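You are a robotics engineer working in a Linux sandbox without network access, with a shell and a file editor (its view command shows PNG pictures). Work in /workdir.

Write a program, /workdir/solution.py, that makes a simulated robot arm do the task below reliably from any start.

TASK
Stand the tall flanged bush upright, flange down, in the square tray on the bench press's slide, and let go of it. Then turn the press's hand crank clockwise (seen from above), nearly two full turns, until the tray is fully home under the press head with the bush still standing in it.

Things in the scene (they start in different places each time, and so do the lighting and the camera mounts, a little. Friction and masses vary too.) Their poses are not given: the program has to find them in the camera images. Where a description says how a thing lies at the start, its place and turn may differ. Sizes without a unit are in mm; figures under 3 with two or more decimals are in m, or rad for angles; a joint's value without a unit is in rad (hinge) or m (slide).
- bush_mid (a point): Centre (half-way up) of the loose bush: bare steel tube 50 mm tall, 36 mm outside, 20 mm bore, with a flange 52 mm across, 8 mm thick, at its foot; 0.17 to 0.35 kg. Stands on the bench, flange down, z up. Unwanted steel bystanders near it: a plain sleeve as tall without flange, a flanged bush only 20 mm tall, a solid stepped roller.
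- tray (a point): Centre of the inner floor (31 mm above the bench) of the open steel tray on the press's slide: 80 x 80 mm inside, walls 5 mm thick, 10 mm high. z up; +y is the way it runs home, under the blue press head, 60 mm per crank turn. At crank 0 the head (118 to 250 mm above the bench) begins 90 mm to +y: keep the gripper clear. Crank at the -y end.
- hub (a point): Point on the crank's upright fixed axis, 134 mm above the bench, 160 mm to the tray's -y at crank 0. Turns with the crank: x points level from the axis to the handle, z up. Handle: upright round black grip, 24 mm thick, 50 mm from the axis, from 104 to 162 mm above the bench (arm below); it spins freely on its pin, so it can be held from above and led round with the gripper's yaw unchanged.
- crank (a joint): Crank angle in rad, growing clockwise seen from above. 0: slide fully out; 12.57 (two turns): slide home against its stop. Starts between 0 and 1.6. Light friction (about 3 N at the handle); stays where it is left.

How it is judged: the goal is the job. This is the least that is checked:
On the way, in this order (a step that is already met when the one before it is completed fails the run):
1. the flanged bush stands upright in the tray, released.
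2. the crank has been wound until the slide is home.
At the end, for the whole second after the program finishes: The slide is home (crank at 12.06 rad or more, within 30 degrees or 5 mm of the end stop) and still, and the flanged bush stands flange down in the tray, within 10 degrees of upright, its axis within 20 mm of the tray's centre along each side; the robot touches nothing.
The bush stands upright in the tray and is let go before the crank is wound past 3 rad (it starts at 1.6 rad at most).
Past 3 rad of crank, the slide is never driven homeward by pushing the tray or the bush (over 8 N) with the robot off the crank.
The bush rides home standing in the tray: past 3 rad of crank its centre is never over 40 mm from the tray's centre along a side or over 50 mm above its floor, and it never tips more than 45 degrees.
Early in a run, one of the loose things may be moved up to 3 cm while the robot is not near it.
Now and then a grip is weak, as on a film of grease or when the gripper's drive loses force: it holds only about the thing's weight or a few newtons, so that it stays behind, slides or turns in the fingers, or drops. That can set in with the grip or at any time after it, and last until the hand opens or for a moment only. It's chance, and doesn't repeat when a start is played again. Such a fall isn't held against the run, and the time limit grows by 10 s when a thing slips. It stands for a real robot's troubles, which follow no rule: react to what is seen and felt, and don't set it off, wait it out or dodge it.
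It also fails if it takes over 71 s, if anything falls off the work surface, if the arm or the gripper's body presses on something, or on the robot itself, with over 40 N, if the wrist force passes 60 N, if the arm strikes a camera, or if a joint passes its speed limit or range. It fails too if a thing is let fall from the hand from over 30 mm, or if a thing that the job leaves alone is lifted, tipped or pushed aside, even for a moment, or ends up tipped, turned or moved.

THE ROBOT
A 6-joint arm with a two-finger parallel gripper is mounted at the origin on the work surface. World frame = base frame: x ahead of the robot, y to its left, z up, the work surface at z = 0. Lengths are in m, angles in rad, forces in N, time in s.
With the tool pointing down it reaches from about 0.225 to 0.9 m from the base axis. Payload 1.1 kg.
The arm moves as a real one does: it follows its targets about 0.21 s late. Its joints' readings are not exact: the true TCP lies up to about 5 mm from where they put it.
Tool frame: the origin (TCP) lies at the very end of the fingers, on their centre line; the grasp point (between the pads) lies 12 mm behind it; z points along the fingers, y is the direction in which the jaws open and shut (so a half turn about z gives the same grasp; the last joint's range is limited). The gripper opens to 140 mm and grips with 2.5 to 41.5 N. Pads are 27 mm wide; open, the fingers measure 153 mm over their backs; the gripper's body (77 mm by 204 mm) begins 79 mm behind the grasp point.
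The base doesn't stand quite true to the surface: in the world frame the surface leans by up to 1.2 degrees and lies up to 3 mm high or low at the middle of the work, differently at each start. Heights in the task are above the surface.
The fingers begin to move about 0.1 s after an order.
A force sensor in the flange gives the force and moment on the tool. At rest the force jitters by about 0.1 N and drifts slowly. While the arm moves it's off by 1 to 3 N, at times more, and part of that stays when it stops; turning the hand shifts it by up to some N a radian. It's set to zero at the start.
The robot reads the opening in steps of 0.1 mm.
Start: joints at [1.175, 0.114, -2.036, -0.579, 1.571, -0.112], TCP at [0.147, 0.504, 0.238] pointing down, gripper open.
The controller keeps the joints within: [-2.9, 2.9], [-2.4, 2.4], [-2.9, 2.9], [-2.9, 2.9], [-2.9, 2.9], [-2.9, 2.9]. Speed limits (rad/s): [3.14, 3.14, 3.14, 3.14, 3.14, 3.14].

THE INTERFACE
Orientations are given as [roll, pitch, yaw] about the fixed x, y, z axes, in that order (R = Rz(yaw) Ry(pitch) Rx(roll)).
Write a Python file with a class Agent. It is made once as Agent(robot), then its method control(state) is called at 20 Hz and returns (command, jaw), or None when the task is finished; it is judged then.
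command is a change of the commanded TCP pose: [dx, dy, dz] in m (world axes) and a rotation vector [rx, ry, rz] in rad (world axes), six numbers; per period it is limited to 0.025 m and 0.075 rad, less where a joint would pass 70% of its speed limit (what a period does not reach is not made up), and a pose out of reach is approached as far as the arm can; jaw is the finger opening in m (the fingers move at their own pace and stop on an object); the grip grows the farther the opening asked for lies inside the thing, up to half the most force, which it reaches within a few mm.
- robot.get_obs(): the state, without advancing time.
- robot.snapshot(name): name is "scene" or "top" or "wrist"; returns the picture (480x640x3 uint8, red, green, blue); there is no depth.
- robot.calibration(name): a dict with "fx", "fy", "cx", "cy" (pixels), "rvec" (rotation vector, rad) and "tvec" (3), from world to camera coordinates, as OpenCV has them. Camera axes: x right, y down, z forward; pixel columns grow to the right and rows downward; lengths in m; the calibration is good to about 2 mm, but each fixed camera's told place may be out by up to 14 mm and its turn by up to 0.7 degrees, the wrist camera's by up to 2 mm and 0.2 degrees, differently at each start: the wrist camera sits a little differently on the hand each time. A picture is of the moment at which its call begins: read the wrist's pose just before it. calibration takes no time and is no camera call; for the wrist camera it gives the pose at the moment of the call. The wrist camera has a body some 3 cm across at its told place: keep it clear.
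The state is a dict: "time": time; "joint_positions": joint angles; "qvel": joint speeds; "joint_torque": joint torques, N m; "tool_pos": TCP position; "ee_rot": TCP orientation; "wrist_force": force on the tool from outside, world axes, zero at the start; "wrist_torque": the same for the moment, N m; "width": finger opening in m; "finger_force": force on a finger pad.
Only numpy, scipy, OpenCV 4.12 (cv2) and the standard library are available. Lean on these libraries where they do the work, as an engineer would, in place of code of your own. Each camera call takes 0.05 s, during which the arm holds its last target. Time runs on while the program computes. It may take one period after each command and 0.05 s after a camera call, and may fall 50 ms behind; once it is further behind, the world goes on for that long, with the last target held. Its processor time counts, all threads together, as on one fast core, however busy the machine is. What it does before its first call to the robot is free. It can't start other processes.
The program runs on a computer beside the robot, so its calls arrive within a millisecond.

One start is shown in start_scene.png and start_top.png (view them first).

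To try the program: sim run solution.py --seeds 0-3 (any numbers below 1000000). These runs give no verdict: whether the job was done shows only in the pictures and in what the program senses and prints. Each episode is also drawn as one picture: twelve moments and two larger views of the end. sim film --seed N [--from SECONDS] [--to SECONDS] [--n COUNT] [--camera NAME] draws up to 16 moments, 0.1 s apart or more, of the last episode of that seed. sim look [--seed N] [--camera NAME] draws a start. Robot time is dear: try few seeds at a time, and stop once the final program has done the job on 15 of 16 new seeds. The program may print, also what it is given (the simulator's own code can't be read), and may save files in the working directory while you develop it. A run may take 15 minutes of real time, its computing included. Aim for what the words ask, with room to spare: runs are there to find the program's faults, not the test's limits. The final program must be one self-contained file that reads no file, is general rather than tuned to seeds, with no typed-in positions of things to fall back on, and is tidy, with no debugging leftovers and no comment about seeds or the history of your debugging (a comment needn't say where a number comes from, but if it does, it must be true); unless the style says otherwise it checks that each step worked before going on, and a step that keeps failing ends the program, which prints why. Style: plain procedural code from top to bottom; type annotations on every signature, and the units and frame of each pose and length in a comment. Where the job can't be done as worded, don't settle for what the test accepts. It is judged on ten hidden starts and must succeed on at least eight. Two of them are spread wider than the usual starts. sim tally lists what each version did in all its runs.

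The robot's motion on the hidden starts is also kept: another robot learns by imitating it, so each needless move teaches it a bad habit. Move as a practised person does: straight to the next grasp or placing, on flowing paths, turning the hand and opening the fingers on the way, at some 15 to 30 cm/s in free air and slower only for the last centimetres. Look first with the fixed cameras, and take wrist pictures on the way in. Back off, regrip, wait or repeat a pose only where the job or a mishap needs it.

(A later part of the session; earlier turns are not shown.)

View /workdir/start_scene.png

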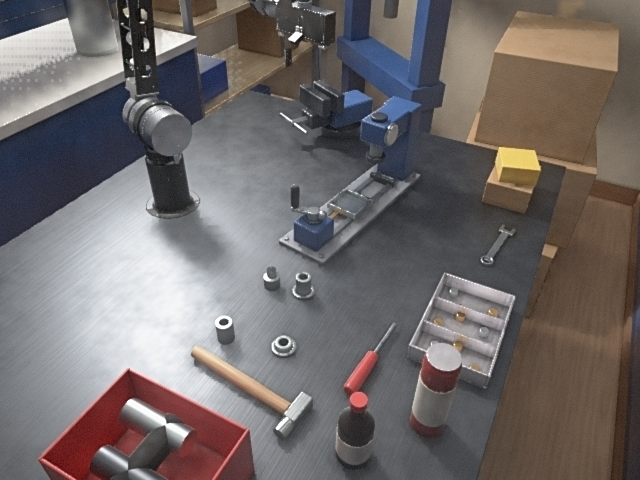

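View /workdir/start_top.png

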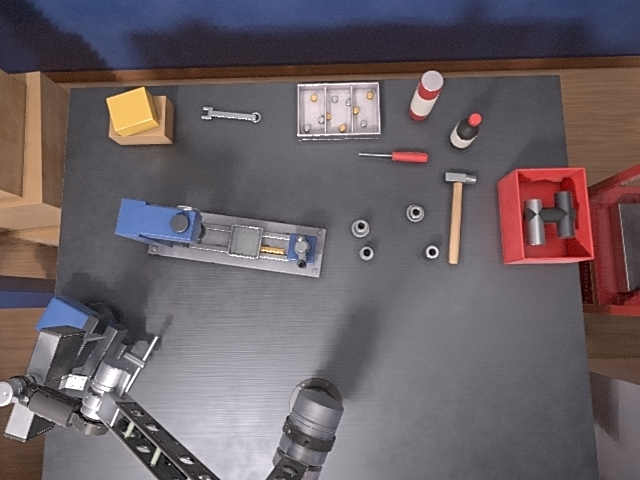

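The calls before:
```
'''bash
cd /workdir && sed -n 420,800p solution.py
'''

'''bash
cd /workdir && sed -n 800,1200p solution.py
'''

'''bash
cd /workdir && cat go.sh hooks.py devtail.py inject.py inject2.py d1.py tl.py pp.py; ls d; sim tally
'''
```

```text
    return max(trials, key=lambda trial: trial[0])[1]


def find_crank(views: list[View], presses: list[Array], angles: Array) -> float:
    """Which of the crank angles (rad) the pictures show, each at its own press pose."""
    scores = np.zeros(len(angles))
    for view, press in zip(views, presses):
        eye = to_press(press, view.eye)
        for i, angle in enumerate(angles):
            crank = crank_outline(eye @ crank_axes(angle)) @ crank_axes(angle).T
            for outline in (crank, SLIDE_OUTLINE + [0, TRAY_Y + FEED * angle, 0]):
                outline = from_press(press, outline)
                scores[i] += match(view, outline[in_sight(view, outline[:, 0])])[0]
    return float(angles[scores.argmax()])


def find_press(view: View) -> Array:
    """The press pose in a fixed camera's picture.  Each long straight edge on the bench is tried as a
    side of the plate or of a rail, both ways round, with the press slid along it."""
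    step = 0.003  # m
    grey = cv2.cvtColor(view.image, cv2.COLOR_RGB2GRAY)
    plan, first = plan_view(view, grey, np.array([0.5, 0.0, PLATE[1][2]]), 0.5, step)  # the arm's reach ahead
    segments = cv2.createLineSegmentDetector().detect(plan)[0]
    if segments is None:
        raise Failure("no straight edges in the picture")
    ends = first[:2] + step * segments.reshape(-1, 2, 2)
    ends = ends[np.argsort(-np.linalg.norm(ends[:, 1] - ends[:, 0], axis=1))[:30]]
    sides = (PLATE[0][0], *RAIL_SIDES, PLATE[1][0])
    places = np.array(np.meshgrid(sides, -np.arange(0.0, 0.4, 0.004), [0.0])).reshape(3, -1).T  # m, press frame
    outline = np.concatenate([FRAME_OUTLINE[FRAME_OUTLINE[:, 0, 1] < 0.25][::2], SLIDE_OUTLINE[::4] + [0, TRAY_Y + FEED, 0]])
    trials = []
    for start, end in np.concatenate([ends, ends[:, ::-1]]):
        yaw = np.arctan2(*(end - start)[::-1]) - np.pi / 2
        middle = np.r_[(start + end) / 2, 0]
        score, shift = best_shift(view, outline @ spin(yaw).T + middle, places @ spin(yaw).T)
        trials.append((score, np.r_[middle + shift, 0, 0, (yaw + np.pi) % (2 * np.pi) - np.pi, 1.0]))
    spread = np.array([0.02, 0.02, 0.002, 0.005, 0.005, 0.05, 0.01])  # a press pose's units
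    likely = [press for _, press in sorted(trials, key=lambda trial: -trial[0])[:3]]
    fitted = [fit([view], [press_placer(view, press)], press, spread) for press in likely]
    return max(fitted, key=lambda press: press_match(view, press))


# ---------------------------------------------------------------- finding the turned parts

def part_placer(view: View, shape: tuple, pose: Array) -> Placer:
    """The placer of part poses near this one."""
    eye = (view.eye - pose[:3]) @ leaning(pose[TILT])
    edges = [circle(BORE_RADIUS, shape[-1][2] if eye[2] > 0 else 0.0, 16)]
    for radius, bottom, top in shape:
        edges += [circle(radius, top, round(1400 * radius)), circle(radius, bottom, 16)]
        if np.hypot(*eye[:2]) > 0.15 * abs(eye[2]):
            edges.append(flanks(radius, bottom, top, eye))
    outline = np.concatenate(edges)
    hidden = np.any([behind_cylinder(outline[:, 0], eye, cylinder) for cylinder in shape], 0)
    outline = outline[~hidden & in_sight(view, outline[:, 0] @ leaning(pose[TILT]).T + pose[:3])]
    return lambda near: outline @ leaning(near[TILT]).T + near[:3]


def seek_part(view: View, shape: tuple, pose: Array, shifts: Array) -> tuple[float, Array]:
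    """The best match of a part at a part pose moved by each of shifts (m, world), and the pose there."""
    score, shift = best_shift(view, part_placer(view, shape, pose)(pose), shifts)
    return score, shifted(pose, shift)


def find_rings(view: View, centre: Array, reach: float) -> Array:
    """Up to six places (m, world) that look like a bright tube end round a dark bore, on the level of
    centre (m, world) and within reach (m) of it."""
    step = 0.002  # m
    plan, first = plan_view(view, cv2.cvtColor(view.image, cv2.COLOR_RGB2GRAY).astype(np.float32), centre, reach, step)
    radius = step * np.hypot(*np.mgrid[-9:10, -9:10])
    bore, ring = radius < BORE_RADIUS - 0.002, (radius > BORE_RADIUS + 0.001) & (radius < TUBE_RADIUS - 0.001)
    inside, around, around_squared = (cv2.filter2D(layer, -1, (mask / mask.sum()).astype(np.float32))
                                      for layer, mask in ((plan, bore), (plan, ring), (plan ** 2, ring)))
    unevenness = np.sqrt(np.maximum(around_squared - around ** 2, 0))
    response = (around - inside - 0.7 * unevenness) / (around + 40)
    rows, columns = np.nonzero((response == maximum_filter(response, 21)) & (response > 0.04))
    best = np.argsort(-response[rows, columns])[:6]
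    return first + step * np.c_[columns[best], rows[best], np.zeros(len(best))]


def find_parts(view: View, centre: Array, reach: float) -> list[tuple[Array, Array]]:
    """The turned parts that stand on the level of centre (m, world), within reach (m) of it: for each,
    its match as BUSH, SHORT_BUSH and SLEEVE, and its foot (m, world) as each of them."""
    found = []
    for ring in find_rings(view, centre + BUSH_HEIGHT * UP, reach):
        scores, feet = [], []
        for shape in (BUSH, SHORT_BUSH, SLEEVE):
            height, sight = shape[-1][2], ring - view.eye
            top = view.eye + sight * (centre[2] + height - view.eye[2]) / sight[2]
            score, pose = seek_part(view, shape, np.r_[top - height * UP, 0, 0], level_grid(0.003, 0.001))
            scores.append(score)
            feet.append(pose[:3])
        if max(scores) > 0.36:
            found.append((np.array(scores), np.array(feet)))
    return found


def find_tools(view: View, centre: Array) -> Array:
    """Points (m, world) on red or wooden tool handles that lie close to centre (m, world, on the bench)."""
    step = 0.006  # m
    plan, first = plan_view(view, view.image, centre + 0.02 * UP, 0.08, step)
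    rows, columns = np.nonzero(plan[..., 0].astype(int) - plan[..., 2] > 50)
    return first + np.c_[step * columns, step * rows, np.full(len(rows), 0.008)]


def all_round_match(view: View, pose: Array) -> float:
    """How well the bush at a part pose agrees with the picture, up to 1, with edges of every direction
    counting alike, so that one straight edge cannot pass for it."""
    outline = part_placer(view, BUSH, pose)(pose)
    if len(outline) < 40:
        return 0.0
    _, normal = edge_normals(view, outline)
    wanted = np.c_[normal[:, 0] ** 2 - normal[:, 1] ** 2, 2 * normal[:, 0] * normal[:, 1]]
    weights = 1 / np.exp(3 * (wanted @ wanted.T - 1)).sum(1)
    scores = (sample(view.grain, pixels(view.matrix, outline[None, :, 0]))[0] * wanted).sum(1)
    return float(weights @ scores / weights.sum())


def fit_fallen(views: list[View], pose: Array) -> tuple[float, Array]:
    """Fit the bush, free to lean, from a part pose; returns its match in the last picture and the pose."""
    spread = np.array([0.008, 0.008, 0.004, 0.2, 0.2])  # a part pose's units
    for reaches in ((5, 3), (2,)):
        pose = fit(views, [part_placer(view, BUSH, pose) for view in views], pose, spread, reaches)
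    return all_round_match(views[-1], pose), pose


def off_plate(press: Array, points: Array) -> Array:
    """How far (m) points (m, world) lie outside the press's plate, seen from above."""
    x, y, _ = np.moveaxis(to_press(press, points), -1, 0)
    return np.maximum(np.abs(x) - PLATE[1][0], PLATE[0][1] - y)


def fallen_poses(press: Array, place: Array, eye: Array) -> list[Array]:
    """Part poses at which the bush could rest where a camera at eye sees it over place (both m, world)."""
    poses = []
    for lean, count in ((0.0, 1), (0.35, 6), (1.4, 16), (1.76, 24)):  # upright, perched, lying on a ledge, lying
        for heading in 2 * np.pi / count * np.arange(count):
            tilt = tilt_towards(heading, lean)
            foot = place + FLANGE_RADIUS * np.sin(lean) * UP - 0.02 * leaning(tilt) @ UP * [1, 1, 0]
            for level in (0.0, 0.012, 0.024, 0.036):  # m above the bench
                raised = foot + level * (eye - place) / (eye - place)[2]
                if level == 0 or off_plate(press, raised) < 0.03:
                    poses.append(np.r_[raised, tilt])
    return poses


def find_fallen(wrist: View, changes: View, press: Array, centre: Array, bystanders: list[Array]) -> tuple[float, Array]:
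    """The bush at any lean near centre (m, world, on the bench) and apart from the bystanders' feet (m, world),
    from a wrist picture and the new edges in the scene camera's; returns its summed match and part pose."""
    blurred = [replace(view, grain=cv2.GaussianBlur(view.grain, (0, 0), 1.0)) for view in (wrist, changes)]
    places = centre + level_grid(0.2, 0.01)
    novelty = cv2.GaussianBlur(np.linalg.norm(changes.grain, axis=2), (0, 0), 6)
    amounts = sample(novelty, pixels(changes.matrix, places[None] + FLANGE_RADIUS * UP))[0]
    shifts = level_grid(0.036, 0.003)
    trials = []
    for _ in range(4):
        place = places[amounts.argmax()]
        amounts[np.linalg.norm(places - place, axis=1) < 0.035] = 0
        for pose in fallen_poses(press, place, changes.eye):
            scores = sum(match(view, part_placer(view, BUSH, pose)(pose), shifts) for view in blurred)
            pose = shifted(pose, shifts[scores.argmax()])
            if all(np.linalg.norm((pose[:3] - foot)[:2]) > 0.028 for foot in bystanders):
                trials.append((sum(all_round_match(view, pose) for view in blurred), pose))
    fitted = [fit_fallen([changes, wrist], pose) for _, pose in sorted(trials, key=lambda trial: -trial[0])[:20]]
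    rated = [(score + all_round_match(changes, pose), pose) for score, pose in fitted]
    return max(rated, key=lambda trial: trial[0], default=(0.0, np.r_[centre, 0, 0]))


def stands_in_tray(view: View, press: Array) -> bool:
    """Whether the picture shows the bush upright on the tray's floor."""
    keen = replace(view, **edge_layers(view.image, 5.0))  # steel on steel has faint edges
    return seek_part(keen, BUSH, np.r_[tray_centre(press), press[TILT]], level_grid(0.02, 0.001))[0] > 0.26


# ---------------------------------------------------------------- what is known of the scene

@dataclass
class Scene:
    """The present estimate of the scene."""
    top: View  # the top camera's picture of the start
    side: View  # the scene camera's
    side_press: Array  # the press pose as the scene camera, with its own error, has it
    press: Array  # press pose
    bush: Array  # part pose
    bystanders: list[Array]  # the other parts' feet, m, world
    tools: Array = field(default_factory=lambda: np.zeros((0, 3)))  # m, world
    press_views: list[View] = field(default_factory=list)  # the latest wrist pictures of the press
    bush_views: list[View] = field(default_factory=list)  # the same of the bush where it now is


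def bush_lean(scene: Scene) -> float:
    """The bush's lean from upright (rad)."""
    return float(np.linalg.norm(scene.bush[TILT]))


def survey(top: View, side: View) -> Scene:
    """Find the press and the parts in the fixed cameras' pictures."""
    press = find_press(top)
    if press_match(top, press) < 0.3:
        press = align_press(top, find_press(side), 0.05)
    side_press = align_press(side, press, 0.05)
    press[CRANK] = side_press[CRANK] = find_crank([top, side], [press, side_press], np.arange(0, 2.0, 0.1))
    spread = np.array([0.01, 0.01, 0.004, 0.006, 0.006, 0.02, 0.01])  # a press pose's units
    side_press = fit([side], [press_placer(side, side_press)], side_press, spread)
    if max(press_match(top, press), press_match(side, side_press)) < 0.3:
        raise Failure("the fixed cameras do not show the press")
    between = (side_press - press)[:3]  # m, world: the scene camera's error less the top camera's
    beyond_crank = from_press(press, [0, -0.15, 0])
    parts = find_parts(top, beyond_crank, 0.4)
    if len(parts) < 4:
        more = [(scores, feet - between) for scores, feet in find_parts(side, beyond_crank + between, 0.4)]
        parts += [new for new in more if all(np.linalg.norm(new[1][0] - old[1][0]) > 0.05 for old in parts)]
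    shifts = level_grid(0.02, 0.0015)
    merits = [sum(seek_part(view, BUSH, np.r_[feet[0] + error, 0, 0], shifts)[0] for view, error in ((top, 0), (side, between)))
              for _, feet in parts]
    if max(merits, default=0.0) < 0.7:
        raise Failure("the fixed cameras do not show the bush")
    _, feet = parts.pop(int(np.argmax(merits)))
    return Scene(top, side, side_press, press, np.r_[feet[0], 0, 0], [feet[scores.argmax()] for scores, feet in parts])


def corrected(scene: Scene, side: View) -> View:
    """A picture of the scene camera, freed of that camera's error by the press, which the wrist camera has measured."""
    turn = press_axes(scene.side_press) @ press_axes(scene.press).T
    shift = scene.side_press[:3] - turn @ scene.press[:3]  # m, world
    return replace(side, matrix=side.matrix @ np.block([[turn, shift[:, None]], [0, 0, 0, 1]]), eye=(side.eye - shift) @ turn)


def new_edges(scene: Scene, side: View) -> View:
    """A picture of the scene camera, corrected, with only the edges that were not there at the start."""
    change = np.linalg.norm(side.grain - scene.side.grain, axis=2, keepdims=True)
    return replace(corrected(scene, side), grain=side.grain * np.clip(2 * change - 0.4, 0, 1))


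def update_press(scene: Scene, view: View) -> bool:
    """Refine the press pose with a wrist picture; returns whether that shows the press well."""
    press = scene.press
    first = not scene.press_views
    if first:
        press = align_press(view, press, 0.045)
        press[CRANK] = find_crank([view], [press], press[CRANK] + np.linspace(-0.2, 0.2, 7))
    views = scene.press_views[-1:] + [view]
    spread = np.array([0.004, 0.004, 0.003, 0.005, 0.005, 0.01, 0.1])  # a press pose's units
    press = fit(views, [press_placer(each, press) for each in views], press, spread, (4, 3, 2))
    if press_match(view, press) < 0.28:
        return False
    if first:  # the top camera's error is much the same for the parts as for the press
        shift = (press - scene.press)[:3]
        scene.bush = shifted(scene.bush, shift)
        scene.bystanders = [foot + shift for foot in scene.bystanders]
    scene.press, scene.press_views = press, views
    return True


def update_standing(scene: Scene, view: View) -> bool:
    """Place the standing bush and its neighbours by a wrist picture; returns whether that shows the bush."""
    expected = scene.bush[:3] if scene.bush_views else on_bench(scene.press, scene.bush[:3])
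    reach = 0.045 if scene.bush_views else 0.06  # m
    parts = find_parts(view, expected, reach + 0.08)
    likely = [i for i, (scores, feet) in enumerate(parts)
              if np.linalg.norm(feet[0] - expected) < reach and scores[0] > max(0.36, scores[1], scores[2] - 0.12)]
    if not likely:
        return False
    foot = parts.pop(max(likely, key=lambda i: parts[i][0][0]))[1][0]
    views = (scene.bush_views[-2:] if np.linalg.norm(foot - expected) < 0.005 else []) + [view]
    pose = np.r_[foot, scene.press[TILT]]
    spread = np.array([0.005, 0.005, 0.002, 0.001, 0.001])  # a part pose's units
    scene.bush = fit(views, [part_placer(each, BUSH, pose) for each in views], pose, spread)
    scene.bush_views = views
    seen = [feet[scores.argmax()] for scores, feet in parts]
    unseen = [old for old in scene.bystanders if all(np.linalg.norm(old - new) > 0.04 for new in seen + [foot])]
    scene.bystanders, scene.tools = seen + unseen, find_tools(view, on_bench(scene.press, foot))
    return True


def update_fallen(scene: Scene, view: View) -> bool:
    """Follow the fallen bush, which may still roll, in a wrist picture; returns whether that shows it."""
    view = unbrushed(view)
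    views = scene.bush_views + [view]
    score, pose = fit_fallen(views, scene.bush)
    moved_score, moved = fit_fallen([view], seek_part(view, BUSH, scene.bush, level_grid(0.025, 0.001))[1])
    if moved_score > score + 0.12:
        score, pose, views = moved_score, moved, [view]
    if score < 0.18:
        return False
    resting = on_bench(scene.press, pose[:3])[2] + FLANGE_RADIUS * np.sin(np.linalg.norm(pose[TILT]))  # m, world
    scene.bush, scene.bush_views = shifted(pose, max(resting - pose[2], 0.0) * UP), views
    return True


def obstacles(scene: Scene) -> Array:
    """Points (m, world) on the things that the hand must keep clear of."""
    press = scene.press
    edges = [rectangle(*low[:2], *high[:2], z, 0.02) for low, high in (GEARBOX, HEAD, RAM, COLUMN) for z in (low[2], high[2])]
    edges += [rectangle(*PLATE[0][:2], *PLATE[1], 0.025), circle(0.034, 0.108, 12)]  # the circle: the crank's counterweight
    edges.append(rectangle(-TRAY_OUTSIDE, -TRAY_OUTSIDE, TRAY_OUTSIDE, TRAY_OUTSIDE, TRAY_RIM, 0.02) + tray_shift(press))
    handle = crank_axes(press[CRANK]) @ [CRANK_RADIUS, 0, 0]
    edges += [circle(HANDLE_RADIUS, z, 6) + handle for z in np.linspace(HANDLE_FOOT - 0.012, HANDLE_TOP, 4)]
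    part = np.concatenate([circle(FLANGE_RADIUS, 0.008, 8), circle(0.02, 0.03, 8), circle(0.02, 0.053, 12)])[:, 0]
    return np.concatenate([from_press(press, np.concatenate(edges)[:, 0]), scene.tools, *(foot + part for foot in scene.bystanders)])


def clearance(positions: Array, attitudes: Array, jaw: float, points: Array) -> Array:
    """For each TCP position (m, world) and attitude, the least distance (m) from the hand to points
    (m, world).  A commanded opening jaw (m) narrower than the tube means that the bush is in the hand."""
    half = max(jaw / 2, TUBE_RADIUS) + 0.007  # m, to the fingers' backs
    boxes = [*HAND, ((-0.0135, -half, -0.091), (0.0135, half, 0.0))]  # m, tool frame
    if jaw < 2 * TUBE_RADIUS:
        boxes.append(((-FLANGE_RADIUS, -FLANGE_RADIUS, -0.03), (FLANGE_RADIUS, FLANGE_RADIUS, BUSH_GRIP)))
    turns = hand_turn(attitudes)
    local = ((points - positions[:, None]) @ turns.as_matrix()).astype(np.float32)
    outside = [np.maximum(np.abs(local - (low + high) / 2) - (high - low) / 2, 0) for low, high in np.array(boxes, np.float32)]
    gaps = [np.sqrt(np.einsum("ijk,ijk->ij", each, each).min(1)) for each in outside]
    inward = turns.inv().apply(-positions * [1, 1, 0]) * [1, 1, 0]  # tool frame: the wrist's link runs this way
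    inward /= np.linalg.norm(inward, axis=1, keepdims=True)
    gaps += [np.linalg.norm(local - (along * inward - WRIST_BACK * UP)[:, None], axis=2).min(1) - WRIST_RADIUS
             for along in WRIST_LINK]
    return np.min(gaps, 0)


# ---------------------------------------------------------------- moving the arm

@dataclass
class Arm:
    """The robot, its latest state and what it was last told."""
    robot: Any
    state: dict
    target: Array  # commanded TCP position, m, world
    attitude: Array  # commanded
    jaw: float  # commanded opening, m
    velocity: Array = field(default_factory=lambda: np.zeros(3))  # of the target, m/s, world
    free_force: Array = field(default_factory=lambda: np.zeros(3))  # the sensor's reading before the last grip, N, world
    told_at: float = 0.0  # s


@dataclass
class Route:
    """A smooth path of the hand and the progress along it."""
    points: Array  # the TCP, m, world
    attitudes: Array  # at each point
    along: Array  # each point's distance from the start, m
    limits: Array  # speed allowed at each point, m/s
    done: float = 0.0  # m


def look(arm: Arm, camera: str = "wrist") -> View:
    """Take a picture."""
    hand = arm.robot.get_obs() if camera == "wrist" else None
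    calibration = arm.robot.calibration(camera)
    return make_view(arm.robot.snapshot(camera), calibration, hand)


def would_see(arm: Arm, points: Array) -> Array:
    """Which points (m, world) are now well inside the wrist picture, above the hand's body."""
    spots = pixels(camera_matrix(arm.robot.calibration("wrist")), points)
    return np.all((spots > [35, 35]) & (spots < [605, 375]), -1)


def tell(arm: Arm, position: Array, attitude: Array) -> Steps:
    """Spend one period commanding a TCP position (m, world) and an attitude, as far as a period allows."""
    step, swing = position - arm.target, attitude - arm.attitude
    step = step * min(1.0, 0.0245 / (np.linalg.norm(step) + 1e-12))
    swing = swing * min(1.0, 0.07 / (np.linalg.norm(swing[:2]) + abs(swing[2]) + 1e-12))
    turn = hand_turn(arm.attitude + swing) * hand_turn(arm.attitude).inv()
    arm.target, arm.attitude, arm.told_at = arm.target + step, arm.attitude + swing, arm.robot.get_obs()["time"]
    yield np.r_[step, turn.as_rotvec()], arm.jaw


def hold(arm: Arm, duration: float = PERIOD) -> Steps:
    """Keep the target for a duration (s)."""
    arm.velocity = np.zeros(3)
    for _ in range(round(duration / PERIOD)):
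        yield from tell(arm, arm.target, arm.attitude)


def halt(arm: Arm) -> Steps:
    """Take the target back to where the TCP is, so that the hand stops pressing."""
    arm.velocity = np.zeros(3)
    yield from tell(arm, arm.state["tool_pos"], arm.attitude)
```

```text

def plan(arm: Arm, waypoints: list[Array], attitude: Array, rounding: float = 0.05, straight: tuple = (0.0, 0.0)) -> Route:
    """A route on from the present target by waypoints (m, world), its corners cut by up to rounding (m).
    The hand turns to attitude on the way, except on the straight lengths (m) at the start and the end."""
    lead = [arm.target + 0.1 * arm.velocity] if np.linalg.norm(arm.velocity) > 0.03 else []
    corners = np.array([arm.target, *lead, *waypoints])
    share = np.linspace(0, 1, 25)[:, None]
    pieces = [corners[:1]]
    for before, corner, after in zip(corners, corners[1:], corners[2:]):
        entry, leave = (corner + (end - corner) * min(0.5, rounding / (np.linalg.norm(end - corner) + 1e-9))
                        for end in (before, after))
        pieces.append((1 - share) ** 2 * entry + 2 * share * (1 - share) * corner + share ** 2 * leave)
    path = np.concatenate(pieces + [corners[-1:]])
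    lengths = np.r_[0, np.cumsum(np.linalg.norm(np.diff(path, axis=0), axis=1) + 1e-6)]
    along = np.linspace(0, lengths[-1], max(5, int(lengths[-1] / 0.003)))
    points = np.stack([np.interp(along, lengths, axis) for axis in path.T], 1)
    first, last = np.minimum(straight, 0.4 * along[-1])
    attitudes = arm.attitude + np.outer(np.interp(along, [first, along[-1] - last], [0, 1]), attitude - arm.attitude)
    curvature = np.linalg.norm(np.gradient(np.gradient(points, along, axis=0), along, axis=0), axis=1)
    twist = np.linalg.norm(np.gradient(attitudes, along, axis=0), axis=1)  # rad/m
    limits = np.minimum(np.clip(np.sqrt(1.2 * ACCELERATION / (curvature + 1e-6)), 0.08, CRUISE), TURN_RATE / (twist + 1e-6))
    limits[-1] = 0.0
    braking = 2 * ACCELERATION * along
    limits = np.sqrt(np.maximum(np.minimum.accumulate((limits ** 2 + braking)[::-1])[::-1] - braking, 0))
    return Route(points, attitudes, along, limits)


def remaining(route: Route) -> float:
    """Distance (m) still to be commanded."""
    return float(route.along[-1] - route.done)


def bend(route: Route, end: Array, straight: float) -> None:
    """Ease what is left of a route over to a new end (m, world), before its last straight (m)."""
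    share = np.clip((route.along - route.done) / max(remaining(route) - straight, min(0.02, remaining(route)), 1e-6), 0, 1)
    route.points += np.outer(share ** 2 * (3 - 2 * share), end - route.points[-1])


def first_clear(arm: Arm, routes: Iterable[Route], points: Array, margin: float = MARGIN) -> Route:
    """The first route that keeps a margin (m) from points (m, world) between its ends, else the clearest."""
    best, best_gap = None, -np.inf
    for route in routes:
        inner = slice(12, -12, 4) if len(route.along) > 30 else slice(None)
        gap = clearance(route.points[inner], route.attitudes[inner], arm.jaw, points).min()
        if gap >= margin:
            return route
        if gap > best_gap + 0.002:
            best, best_gap = route, gap
    return best


def advance(arm: Arm, route: Route) -> Steps:
    """Go on along a route for one period, making up for one that a picture took."""
    time = np.clip(arm.robot.get_obs()["time"] - arm.told_at, PERIOD, 2 * PERIOD)
    speed = np.linalg.norm(arm.velocity)
    allowed = np.interp(route.done + 0.5 * speed * time, route.along, route.limits)
    speed = min(speed + ACCELERATION * time, max(allowed, min(CREEP, route.limits.max())))
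    route.done = min(route.done + speed * time, route.along[-1])
    here, behind, attitude = (np.array([np.interp(route.done - back, route.along, axis) for axis in table.T])
                              for table, back in ((route.points, 0), (route.points, 0.002), (route.attitudes, 0)))
    arm.velocity = (here - behind) / (np.linalg.norm(here - behind) + 1e-9) * speed * (remaining(route) > 0)
    yield from tell(arm, here, attitude)


def follow(arm: Arm, route: Route) -> Steps:
    """Go to a route's end."""
    while remaining(route) > 0:
        yield from advance(arm, route)


def settle(arm: Arm, within: float) -> Steps:
    """Hold until the TCP is within a distance (m) of its target, for half a second at most."""
    until = arm.state["time"] + 0.5
    while np.linalg.norm(arm.state["tool_pos"] - arm.target) > within and arm.state["time"] < until:
        yield from hold(arm)


def grips(arm: Arm, radius: float) -> bool:
    """Whether the closed fingers are stopped by a round thing of this radius (m)."""
    return abs(arm.state["width"] - 2 * radius) < 0.006


def close_on(arm: Arm, radius: float) -> Steps:
    """Close the fingers on a round thing of this radius (m); returns whether they stop on it."""
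    arm.jaw = 2 * radius - SQUEEZE
    until = arm.state["time"] + 1.0
    free_forces = [arm.state["wrist_force"]]
    while arm.state["time"] < until:
        before = arm.state["width"]
        yield from hold(arm)
        if arm.state["width"] > 2 * radius + 0.02:
            free_forces.append(arm.state["wrist_force"])
        if arm.state["width"] < 2 * radius + 0.004 and before - arm.state["width"] < 0.0005:
            break
    arm.free_force = np.median(free_forces, 0)
    return grips(arm, radius)


def let_go(arm: Arm, opening: float = OPENING) -> Steps:
    """Open the fingers to an opening (m), holding still until they are off what they held."""
    free = min(arm.state["width"] + 0.004, opening - 0.002)  # m
    arm.jaw = opening
    until = arm.state["time"] + 1.5
    while arm.state["width"] < free:
        if arm.state["time"] > until:
            raise Failure("the fingers do not open")
        yield from hold(arm)


def set_down(arm: Arm, depth: float) -> Steps:
    """Creep down with the bush, by depth (m) at most, until it is felt to touch."""
    lowest = arm.target[2] - depth  # m, world
    forces = [arm.state["wrist_force"][2]]
    arm.velocity = np.zeros(3)
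    while grips(arm, TUBE_RADIUS) and arm.target[2] > lowest and forces[-1] - np.median(forces[-8:]) < 3.0:
        yield from tell(arm, arm.target - CREEP * PERIOD * UP, arm.attitude)
        forces.append(arm.state["wrist_force"][2])
    yield from tell(arm, np.r_[arm.target[:2], arm.state["tool_pos"][2]], arm.attitude)


# ---------------------------------------------------------------- fetching the bush

def mid_yaw(point: Array) -> float:
    """The hand's yaw (rad, world) that has the last joint mid-range when the TCP is at point (m, world)."""
    return float(np.arctan2(point[1], point[0]) - 0.06 / np.hypot(point[0], point[1]))  # the wrist is 0.06 m off the arm's plane


def standing_grasps(arm: Arm, scene: Scene) -> tuple[Array, Array, Array]:
    """Grasps along the bush's axis: TCP positions (m, world), attitudes, and costs for the turning they need."""
    end = scene.bush[:3] + leaning(scene.bush[TILT]) @ UP * BUSH_GRIP
    at_tray = press_attitude(scene.press)[2]
    yaws = at_tray + np.radians(np.arange(-80, 100, 10))
    yaws = yaws[np.abs(yaws - mid_yaw(end)) < LAST_JOINT_RANGE]
    attitudes = np.c_[np.tile(scene.bush[TILT], (len(yaws), 1)), yaws]
    return np.tile(end, (len(yaws), 1)), attitudes, np.abs(yaws - arm.attitude[2]) + 1.2 * np.abs(yaws - at_tray)


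def lying_grasps(scene: Scene) -> tuple[Array, Array, Array]:
    """Grasps across the lying bush's tube, with the camera on the flange's side: TCP positions (m, world),
    attitudes, and costs that favour leaning the hand towards the tube's end and a deep hold."""
    axis = leaning(scene.bush[TILT]) @ UP
    middle, heading = scene.bush[:3] + 0.03 * axis, np.arctan2(axis[1], axis[0])
    yaw = mid_yaw(middle) + np.clip((heading - mid_yaw(middle)) % (2 * np.pi) - np.pi, -LAST_JOINT_RANGE, LAST_JOINT_RANGE)
    options = [(lean, height) for lean in (0.45, 0.3, 0.15, 0.0) for height in (0.004, 0.008)]  # rad, m
    attitudes = np.array([np.r_[tilt_towards(heading, lean), yaw] for lean, _ in options])
    ends = middle + np.outer([height for _, height in options], UP) + hand_turn(attitudes).apply(0.012 * UP)
    return ends, attitudes, np.array([100 * height - 3 * lean for lean, height in options])


def choose_grasp(arm: Arm, scene: Scene) -> tuple[Array, Array]:
    """The grasp that is clear of the bush's neighbours at least cost: TCP position (m, world) and attitude."""
    ends, attitudes, costs = lying_grasps(scene) if bush_lean(scene) > LYING else standing_grasps(arm, scene)
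    points = obstacles(scene)
    gaps = np.minimum(clearance(ends, attitudes, arm.jaw, points), clearance(ends + 0.03 * UP, attitudes, arm.jaw, points))
    best = np.argmin(costs + 200 * np.maximum(MARGIN - gaps, 0))
    return ends[best], attitudes[best]


def routes_to_bush(arm: Arm, scene: Scene, by: list[Array]) -> Iterable[Route]:
    """Routes by waypoints (m, world) and along the fingers to the grasp, from low to high."""
    end, attitude = choose_grasp(arm, scene)
    back = -hand_turn(attitude).apply(UP)
    heights = (0.1, 0.135, 0.175, 0.215, 0.265)  # m
    if np.linalg.norm(np.cross(arm.target - end, back)) < 0.02:
        heights = (0.7 * np.linalg.norm(arm.target - end),)
    for height in heights:
        yield plan(arm, by + [end + height * back, end], attitude, 0.15 if by else max(height - 0.055, 0.02), (0.0, 0.06))


def route_to_bush(arm: Arm, scene: Scene) -> Route:
    """The lowest clear route to the grasp."""
    return first_clear(arm, routes_to_bush(arm, scene, []), obstacles(scene))


def landmarks(press: Array) -> Array:
    """The tray and the hub (m, world), which a good picture of the press shows."""
    return np.array([tray_centre(press), from_press(press, CAP[1] * UP)])


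def route_by_press(arm: Arm, scene: Scene) -> Route:
    """A clear route to the bush that bends towards the press just enough for the wrist camera to see it."""
    start, goal = to_press(scene.press, arm.target), to_press(scene.press, scene.bush[:3])
    abreast = np.interp(0.22, [goal[1], start[1]], [goal[0], start[0]])  # m, press x of the straight line by the head
    points = obstacles(scene)
    head = points[points[:, 2] > scene.press[2] + HANDLE_TOP + 0.01]
    for offset in (0.19, 0.15, 0.11, 0.07, 0.02):  # m beside the press
        beside = from_press(scene.press, [np.clip(abreast, -offset, offset), 0.2, 0.28])
        ways = [[beside], [beside + 0.05 * UP], [np.r_[arm.target[:2], beside[2] + 0.05], beside + 0.05 * UP]]
        route = first_clear(arm, (first_clear(arm, routes_to_bush(arm, scene, by), points) for by in ways), head, 0.04)
        in_tool = (landmarks(scene.press) - route.points[:, None]) @ hand_turn(route.attitudes).as_matrix()
        shown = would_see(arm, in_tool @ hand_turn(arm.attitude).as_matrix().T + arm.target).all(1)
        shown &= (to_press(scene.press, route.points)[:, 1] < PAST_HEAD) & (route.along < route.along[-1] - 0.22)
        if shown.mean() * route.along[-1] > 0.08:
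            break
    return route


def pass_the_press(arm: Arm, scene: Scene) -> Steps:
    """Set out for the bush on a path that passes the press, and measure the press on the way."""
    arm.jaw = OPENING
    route = route_by_press(arm, scene)
    next_look = 0.0
    while remaining(route) > (0.26 if scene.press_views else 0.14) and len(scene.press_views) < 2:
        past_head = to_press(scene.press, arm.state["tool_pos"])[1] < PAST_HEAD
        if past_head and arm.state["time"] >= next_look and would_see(arm, landmarks(scene.press)).all():
            next_look = arm.state["time"] + 0.35
            if update_press(scene, look(arm)):
                route = route_to_bush(arm, scene)
        yield from advance(arm, route)
    if not scene.press_views:
        viewpoint = from_press(scene.press, [0, 0.1, 0.27])
        yield from follow(arm, plan(arm, [np.r_[arm.target[:2], viewpoint[2]], viewpoint], press_attitude(scene.press)))
        yield from settle(arm, 0.01)
        if not update_press(scene, look(arm)):
            raise Failure("the wrist camera does not show the press")


def take_bush(arm: Arm, scene: Scene) -> Steps:
    """Go down on the bush, steered by wrist pictures, and grip it; returns whether it is held."""
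    update = update_standing if bush_lean(scene) < UPRIGHT else update_fallen
    arm.jaw = WIDE_OPENING if bush_lean(scene) > LYING else OPENING
    route = route_to_bush(arm, scene)
    seen, next_look, give_up = False, 0.0, np.inf
    forces = [arm.state["wrist_force"]]
    while remaining(route) > 0:
        middle = scene.bush[:3] + leaning(scene.bush[TILT]) @ UP * BUSH_HEIGHT / 2
        if 0.06 < remaining(route) < 0.3 and arm.state["time"] >= next_look and would_see(arm, middle):
            next_look = arm.state["time"] + 0.3
            if update(scene, look(arm)):
                seen = True
                end, attitude = choose_grasp(arm, scene)
                turned = np.linalg.norm(attitude - route.attitudes[-1]) > 0.2
                if np.linalg.norm(end - route.points[-1]) > 0.012 or turned or remaining(route) > 0.17:
                    route = route_to_bush(arm, scene)
                else:
                    bend(route, end, 0.05)
        forces.append(arm.state["wrist_force"])
        if arm.state["time"] > give_up and not seen or np.linalg.norm(forces[-1] - np.median(forces[-12:], 0)) > 12:
            yield from halt(arm)
            return False
        if seen or remaining(route) > 0.11:
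            yield from advance(arm, route)
        else:
            give_up = min(give_up, arm.state["time"] + 1.2)
            yield from hold(arm)
    yield from settle(arm, 0.011)
    return (yield from close_on(arm, TUBE_RADIUS))


# ---------------------------------------------------------------- when the bush gets away

def lose_track(arm: Arm, scene: Scene) -> None:
    """Note that the bush is somewhere under the hand."""
    scene.bush, scene.bush_views = np.r_[on_bench(scene.press, arm.state["tool_pos"]), 0, 0], []


def carry(arm: Arm, scene: Scene, route: Route, until: float) -> Steps:
    """Follow a route with the bush until a distance (m) before its end; returns False if the bush is lost."""
    while remaining(route) > until:
        if not grips(arm, TUBE_RADIUS):
            lose_track(arm, scene)
            return False
        yield from advance(arm, route)
    return True


def rise_to(arm: Arm, scene: Scene, height: float) -> Steps:
    """Bring the TCP straight up to at least a height (m) above the bench, and the hand upright."""
    viewpoint = on_bench(scene.press, arm.target) + height * UP
    yield from hold(arm)
    yield from follow(arm, plan(arm, [np.r_[arm.target[:2], max(arm.target[2], viewpoint[2])]], arm.attitude * UP, straight=(0.04, 0.0)))
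    yield from settle(arm, 0.008)


def find_again(arm: Arm, scene: Scene) -> Steps:
    """Open, rise and look for the bush round the place where it was last known: first for one that
    stands on the bench, then from higher up for one that lies or rests anyhow."""
    centre = on_bench(scene.press, scene.bush[:3])
    yield from let_go(arm)
    for height in (0.13, 0.21, 0.29):  # m
        yield from rise_to(arm, scene, height)
        view = look(arm)
        scene.bush, scene.bush_views = np.r_[centre, 0, 0], []
        if update_standing(scene, view) and off_plate(scene.press, scene.bush[:3]) > 0.02:
            return
        if height > 0.2:
            views = [new_edges(scene, look(arm, "scene")), unbrushed(view)]
            score, scene.bush = find_fallen(views[1], views[0], scene.press, centre, scene.bystanders)
            scene.bush_views = views
            if score > 0.44 and update_fallen(scene, look(arm)):
                return
    raise Failure("the bush is not to be found")


def rests_in_tray(scene: Scene) -> bool:
    """Whether the bush, as last seen, stands on the tray's floor."""
    offset = np.abs((scene.bush[:3] - tray_centre(scene.press)) @ press_axes(scene.press))  # m, press frame
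    return bool(bush_lean(scene) < UPRIGHT and np.all(offset < [0.016, 0.016, 0.007]))


def free_heading(arm: Arm, scene: Scene, radius: float) -> float:
    """The heading from the base (rad, world) along which the bench is bare from radius (m) outwards,
    for the length of a hand that leans over it."""
    busy = cv2.blur((np.linalg.norm(scene.top.grain, axis=2) > 0.75).astype(np.float32), (7, 7))
    patch = np.array(np.meshgrid(np.arange(-0.08, 0.33, 0.015), np.arange(-0.13, 0.14, 0.015), [0.0])).reshape(3, -1).T
    headings = np.radians(np.arange(-100, 30, 5))
    patches = np.array([(patch + [radius, 0, 0]) @ spin(heading).T for heading in headings])  # m, world
    clutter = sample(busy, pixels(scene.top.matrix, patches)).mean(1)
    known = obstacles(scene)[:, :2]
    blocked = [np.any(np.all(np.abs(known @ spin(heading)[:2, :2] - [radius + 0.12, 0]) < [0.2, 0.13], 1)) for heading in headings]
    detour = np.abs(headings - np.arctan2(arm.target[1], arm.target[0]))
    return float(headings[np.argmin(np.array(blocked) + clutter + 0.01 * detour)])


def stand_up(arm: Arm, scene: Scene) -> Steps:
    """Take the bush, gripped lying, to bare bench, lean the hand over until the bush is nearly upright
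    and let it settle on its flange."""
    radius = 0.33  # m from the base
    grip = hand_turn(arm.attitude).inv()
    foot = grip.apply(scene.bush[:3] - arm.state["tool_pos"]) * [1, 0, 1]  # m, tool frame; the jaws centre it
    axis = grip.apply(leaning(scene.bush[TILT]) @ UP)
    askew = np.arctan2(-axis[0], -axis[2])  # rad between the bush's axis and the hand's
    lean = min(askew, 1.08)  # rad, as far as the camera stays off the bench
    heading = free_heading(arm, scene, radius)
    attitude = np.r_[tilt_towards(heading, lean), heading]
    place = on_bench(scene.press, spin(heading) @ [radius, 0, 0])
    end = place + (FLANGE_RADIUS * np.sin(askew - lean) + 0.012) * UP - hand_turn(attitude).apply(foot)
    rise, over = on_bench(scene.press, arm.target), on_bench(scene.press, end)
    routes = [plan(arm, [rise + height * UP, over + height * UP, end + 0.07 * UP], attitude * UP, 0.06, (height, 0.05))
              for height in (0.12, 0.16, 0.22, 0.3)]
    if not (yield from carry(arm, scene, first_clear(arm, routes, obstacles(scene), 0.03), 0.0)):
        return
    if not (yield from carry(arm, scene, plan(arm, [end], attitude, straight=(0.0, 0.02)), 0.0)):
        return
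    yield from settle(arm, 0.005)
    yield from set_down(arm, 0.03)
    yield from let_go(arm, WIDE_OPENING)
    yield from hold(arm, 0.3)
    scene.bush, scene.bush_views = np.r_[place, 0, 0], []
    back = arm.target - hand_turn(attitude).apply(0.04 * UP) + 0.03 * UP
    yield from follow(arm, plan(arm, [back, place + 0.13 * UP], attitude * UP, straight=(0.02, 0.0)))


# ---------------------------------------------------------------- standing the bush in the tray

def route_to_tray(arm: Arm, scene: Scene, end: Array) -> Route:
    """The shortest clear route for the bush round or over the crank to end (m, world); low ones first."""
    press = scene.press
    routes = []
    for height in np.array([0.075, 0.105, 0.19]) + BUSH_GRIP:  # m, the TCP above the bench
        rise, over = (on_bench(press, point) + height * UP for point in (arm.target, end))
        bypasses = [[(0.11, 0.0)], [(0.14, -0.02)], [(0.18, -0.04)], [(0.115, -0.09), (0.115, 0.07)]]  # m, press frame
        ways = [[]] + [[from_press(press, [side * x, y, height]) for x, y in by] for by in bypasses for side in (-1, 1)]
        routes += sorted((plan(arm, [rise, *by, over, end], press_attitude(press), 0.07, (0.04, 0.1)) for by in ways), key=remaining)
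    return first_clear(arm, routes, obstacles(scene))


def sag(arm: Arm) -> float:
    """How far (m) the bush hangs below its proper place in the fingers, by a wrist picture."""
    pose = np.r_[arm.robot.get_obs()["tool_pos"] - BUSH_GRIP * UP, arm.attitude[:2]]
    shifts = (level_grid(0.005, 0.001) - np.outer(np.arange(0, 0.032, 0.001), UP)[:, None]).reshape(-1, 3)
    score, found = seek_part(look(arm), BUSH, pose, shifts)
    return float(pose[2] - found[2]) if score > 0.22 else 0.015


def carry_to_tray(arm: Arm, scene: Scene) -> Steps:
    """Carry the bush to the tray, higher if it slides in the fingers, and set it down; returns whether it
    was still in the hand by then."""
    end = tray_centre(scene.press) + (BUSH_GRIP + 0.004) * UP
    route = route_to_tray(arm, scene, end)
    for distance in (max(remaining(route) - 0.11, 0.09), 0.09):  # m before the end
        if not (yield from carry(arm, scene, route, distance)):
            return False
        bend(route, end + sag(arm) * UP, remaining(route) - 0.05)
    if not (yield from carry(arm, scene, route, 0.0)):
        return False
    yield from set_down(arm, arm.target[2] - end[2] + 0.018)
    lose_track(arm, scene)
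    return grips(arm, TUBE_RADIUS)


def route_to_handle(arm: Arm, scene: Scene) -> Route:
    """A route off the bush in the tray that brings the open fingers along the press to either side of the handle."""
    end = handle_grip(scene.press)
    off_bush = np.r_[arm.target[:2], max(arm.target[2], tray_centre(scene.press)[2] + 0.085)]
    in_line = end + press_axes(scene.press) @ [0, 0.06, 0.012]
    return plan(arm, [off_bush, in_line, end], press_attitude(scene.press), 0.04)


def load_tray(arm: Arm, scene: Scene) -> Steps:
    """Stand the bush in the tray and let go; if it gets away, find it and take it again.  Returns the
    route to the handle, which the hand is by then on."""
    for _ in range(6):
        held = yield from take_bush(arm, scene)
        if held and bush_lean(scene) > LYING:
            print("the bush has fallen over: standing it up")
            yield from stand_up(arm, scene)
        elif held and (yield from carry_to_tray(arm, scene)):
            yield from let_go(arm)
            route = route_to_handle(arm, scene)
            while remaining(route) > 0 and arm.state["tool_pos"][2] < tray_centre(scene.press)[2] + 0.055:
```

```text
#!/bin/bash
# go.sh seeds [extra files]
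s=$1; shift
cat solution.py hooks.py devtail.py "$@" > dev.py
sim run dev.py --seeds $s | grep -v "drawn\|printed" | sed 's/  peaks.*limit): /    /' | cut -c1-170 | awk '/^seed/{printf "\n%s",$0;next}{gsub(/^ +/,"");printf " | %s",$0}END{print ""}'

def _wrap(name,fmt):
    f=globals()[name]
    def g(*a,**k):
        r=f(*a,**k);print(' ',name,fmt(r,a));return r
    globals()[name]=g
_wrap('sag',lambda r,a:round(r*1e3,1))
_wrap('find_fallen',lambda r,a:(round(r[0],2),to_press(a[2],r[1][:3]).round(3),r[1][3:].round(2)))
_wrap('update_fallen',lambda r,a:(r,to_press(a[0].press,a[0].bush[:3]).round(3),a[0].bush[3:].round(2)))
_wrap('free_heading',lambda r,a:round(r,2))
_wrap('stands_in_tray',lambda r,a:(lambda x:(round(x[0],2),(1e3*(x[1][:3]-tray_centre(a[1]))[:2]).round().tolist()))(seek_part(replace(a[0],**edge_layers(a[0].image,5.)), BUSH, np.r_[tray_centre(a[1]), a[1][TILT]], level_grid(0.02, 0.001))))

import pickle as _pk, os as _os, time as _tm
class _Rec:
    def __init__(s,r): s.r=r; s.pics=[]
    def get_obs(s): return s.r.get_obs()
    def calibration(s,n): return s.r.calibration(n)
    def snapshot(s,n):
        st=s.r.get_obs();c=s.r.calibration(n);im=s.r.snapshot(n);s.pics.append((n,st,c,im));return im
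_A=Agent
class Agent(_A):
    def __init__(s,robot):
        s.rec=_Rec(robot);s.log=[];_A.__init__(s,s.rec)
    def control(s,st):
        try: o=_A.control(s,st)
        except Exception:
            import traceback;print(traceback.format_exc());o=None
        s.log.append((st,s.arm.target.copy(),s.arm.attitude.copy(),s.arm.told_at,s.arm.jaw))
        if o is None:
            for n in ('top','scene','wrist'): s.rec.snapshot(n)
            f='/workdir/d/r_%d_%d.pkl'%(_tm.time(),int(s.rec.pics[0][3].sum())%1000);_pk.dump((s.rec.pics,s.log),open(f,'wb'));print(f)
        return o

_B=Agent
class Agent(_B):
    t0=None
    def control(s,st):
        o=_B.control(s,st)
        if s.t0 is None and st['finger_force']>10:
            s.t0=st['time']+DROP[int(s.rec.pics[0][3][::7,::7].sum()//3)%len(DROP)];print('drop at',s.t0-st['time'])
        if o is not None and s.t0 is not None and s.t0<=st['time']<s.t0+0.16: o=(o[0],0.040)
        return o

_C=Agent
class Agent(_C):
    t1=None;over=False
    def control(s,st):
        o=_C.control(s,st)
        if s.t1 is None and st['finger_force']>10 and st['width']<0.027 and st['tool_pos'][2]>0.11 and s.arm.jaw<0.015:
            d,s.jw,s.du=MODES[int(s.rec.pics[0][3][::7,::7].sum()//3)%len(MODES)];s.t1=st['time']+d;print('handle fault',d,s.jw,s.du)
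        if o is not None and s.t1 is not None and not s.over and s.t1<=st['time']<s.t1+s.du:
            if o[1]>0.03: s.over=True
            else: o=(o[0],s.jw)
        return o
DROP=[1.5,1.7,1.9,2.1,2.3];MODES=[(0.0,0.0240,9),(1.0,0.0236,9),(1.5,0.028,.5),(0.6,0.05,.4),(3.0,0.025,9),(2.2,0.026,.3),(3.4,0.04,.5)]
import pickle,sys,numpy as np,glob
np.set_printoptions(precision=1,suppress=True,linewidth=200)
f=sys.argv[1] if sys.argv[1]!='-' else sorted(glob.glob('d/r_*'))[-1]
P,L=pickle.load(open(f,'rb'));a,b,k=float(sys.argv[2]),float(sys.argv[3]),int(sys.argv[4])
print([(p[0][0],round(p[1]['time'],2)) for p in P])
for i in range(1,len(L),k):
    s=L[i][0]
    if a<=s['time']<=b: print('%.2f'%s['time'],'tgt',1e3*L[i][1],'pos',1e3*s['tool_pos'],'v %.0f'%(1e3*np.linalg.norm(s['tool_pos']-L[i-1][0]['tool_pos'])/(s['time']-L[i-1][0]['time'])),'yaw %.2f'%s['ee_rot'][2],'F',s['wrist_force'],'w %.1f ff %.1f'%(1e3*s['width'],s['finger_force']))
import pickle,sys,numpy as np,glob,cv2
f=sys.argv[1] if sys.argv[1]!='-' else sorted(glob.glob('d/r_*'))[-1]
P,L=pickle.load(open(f,'rb'))
ids=eval(sys.argv[2]) if len(sys.argv)>2 else range(2,len(P))
im=[cv2.putText(P[i][3][:,:,::-1].copy(),'%d t=%.2f'%(i,P[i][1]['time']),(10,460),0,.7,(0,255,255),2) for i in ids]
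while len(im)%3: im.append(im[0]*0)
cv2.imwrite('pics/m.png',np.vstack([np.hstack(im[i:i+3]) for i in range(0,len(im),3)]))
drop
g00.pkl
g01.pkl
g02.pkl
g03.pkl
g04.pkl
g05.pkl
g06.pkl
g07.pkl
g08.pkl
g09.pkl
g10.pkl
g11.pkl
h222747135.pkl
h222747147.pkl
h222747160.pkl
h222747234.pkl
h222750308.pkl
h222750329.pkl
h222750366.pkl
h222750560.pkl
h222753399.pkl
h222753631.pkl
h222753632.pkl
h222753930.pkl
h222756634.pkl
h222756997.pkl
h222757015.pkl
h222757028.pkl
h222760225.pkl
h222760360.pkl
h222760534.pkl
h222760545.pkl
h222763625.pkl
h222763971.pkl
h222764001.pkl
h222764229.pkl
h222766987.pkl
h222767252.pkl
h222767394.pkl
h222767601.pkl
h222770154.pkl
h222770504.pkl
h222770763.pkl
h222771042.pkl
h222773308.pkl
h222773877.pkl
h222774037.pkl
h222774817.pkl
h222776555.pkl
h222777236.pkl
h222777642.pkl
h222778437.pkl
h222779995.pkl
h222780900.pkl
h222781300.pkl
h222781901.pkl
h222783425.pkl
h222784509.pkl
h222784671.pkl
h222785027.pkl
old
r_1799223298_427.pkl
r_1799223304_518.pkl
r_1799223305_390.pkl
r_1799223327_660.pkl
r_1799223331_576.pkl
r_1799223345_686.pkl
r_1799223347_462.pkl
s00.pkl
version 1, grab.py: 12 runs, on seeds 0-11; peak wrist force 0 N, highest fall 0 mm, largest shift of a thing to be left alone 0 mm
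version 2, survey.py: 1 runs, on seeds 3; peak wrist force 1 N, highest fall 0 mm, largest shift of a thing to be left alone 0 mm
version 3, dev.py: 1 runs, on seeds 3; peak wrist force 17 N, highest fall 0 mm, largest shift of a thing to be left alone 0 mm
version 4, dev.py: 1 runs, on seeds 3; peak wrist force 45 N, highest fall 0 mm, largest shift of a thing to be left alone 0 mm
version 5, dev.py: 2 runs, on seeds 3,5; peak wrist force 37 N, highest fall 0 mm, largest shift of a thing to be left alone 0 mm
version 6, dev.py: 2 runs, on seeds 3,6; peak wrist force 24 N, highest fall 0 mm, largest shift of a thing to be left alone 0 mm
version 7, devdrop.py: 8 runs, on seeds 20-27; peak wrist force 31 N, highest fall 59 mm, largest shift of a thing to be left alone 1 mm
version 8, dev.py: 12 runs, on seeds 30-41; peak wrist force 48 N, highest fall 0 mm, largest shift of a thing to be left alone 0 mm
version 9, grab.py: 48 runs, on seeds 100-147; peak wrist force 0 N, highest fall 0 mm, largest shift of a thing to be left alone 0 mm
version 10, dev.py: 8 runs, on seeds 33,37,41-46; peak wrist force 25 N, highest fall 0 mm, largest shift of a thing to be left alone 0 mm
version 11, dev.py: 4 runs, on seeds 20-23; peak wrist force 32 N, highest fall 58 mm, largest shift of a thing to be left alone 0 mm
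version 12, dev.py: 8 runs, on seeds 50-57; peak wrist force 62 N, highest fall 86 mm, largest shift of a thing to be left alone 0 mm
The program as it stands hasn't run.
```

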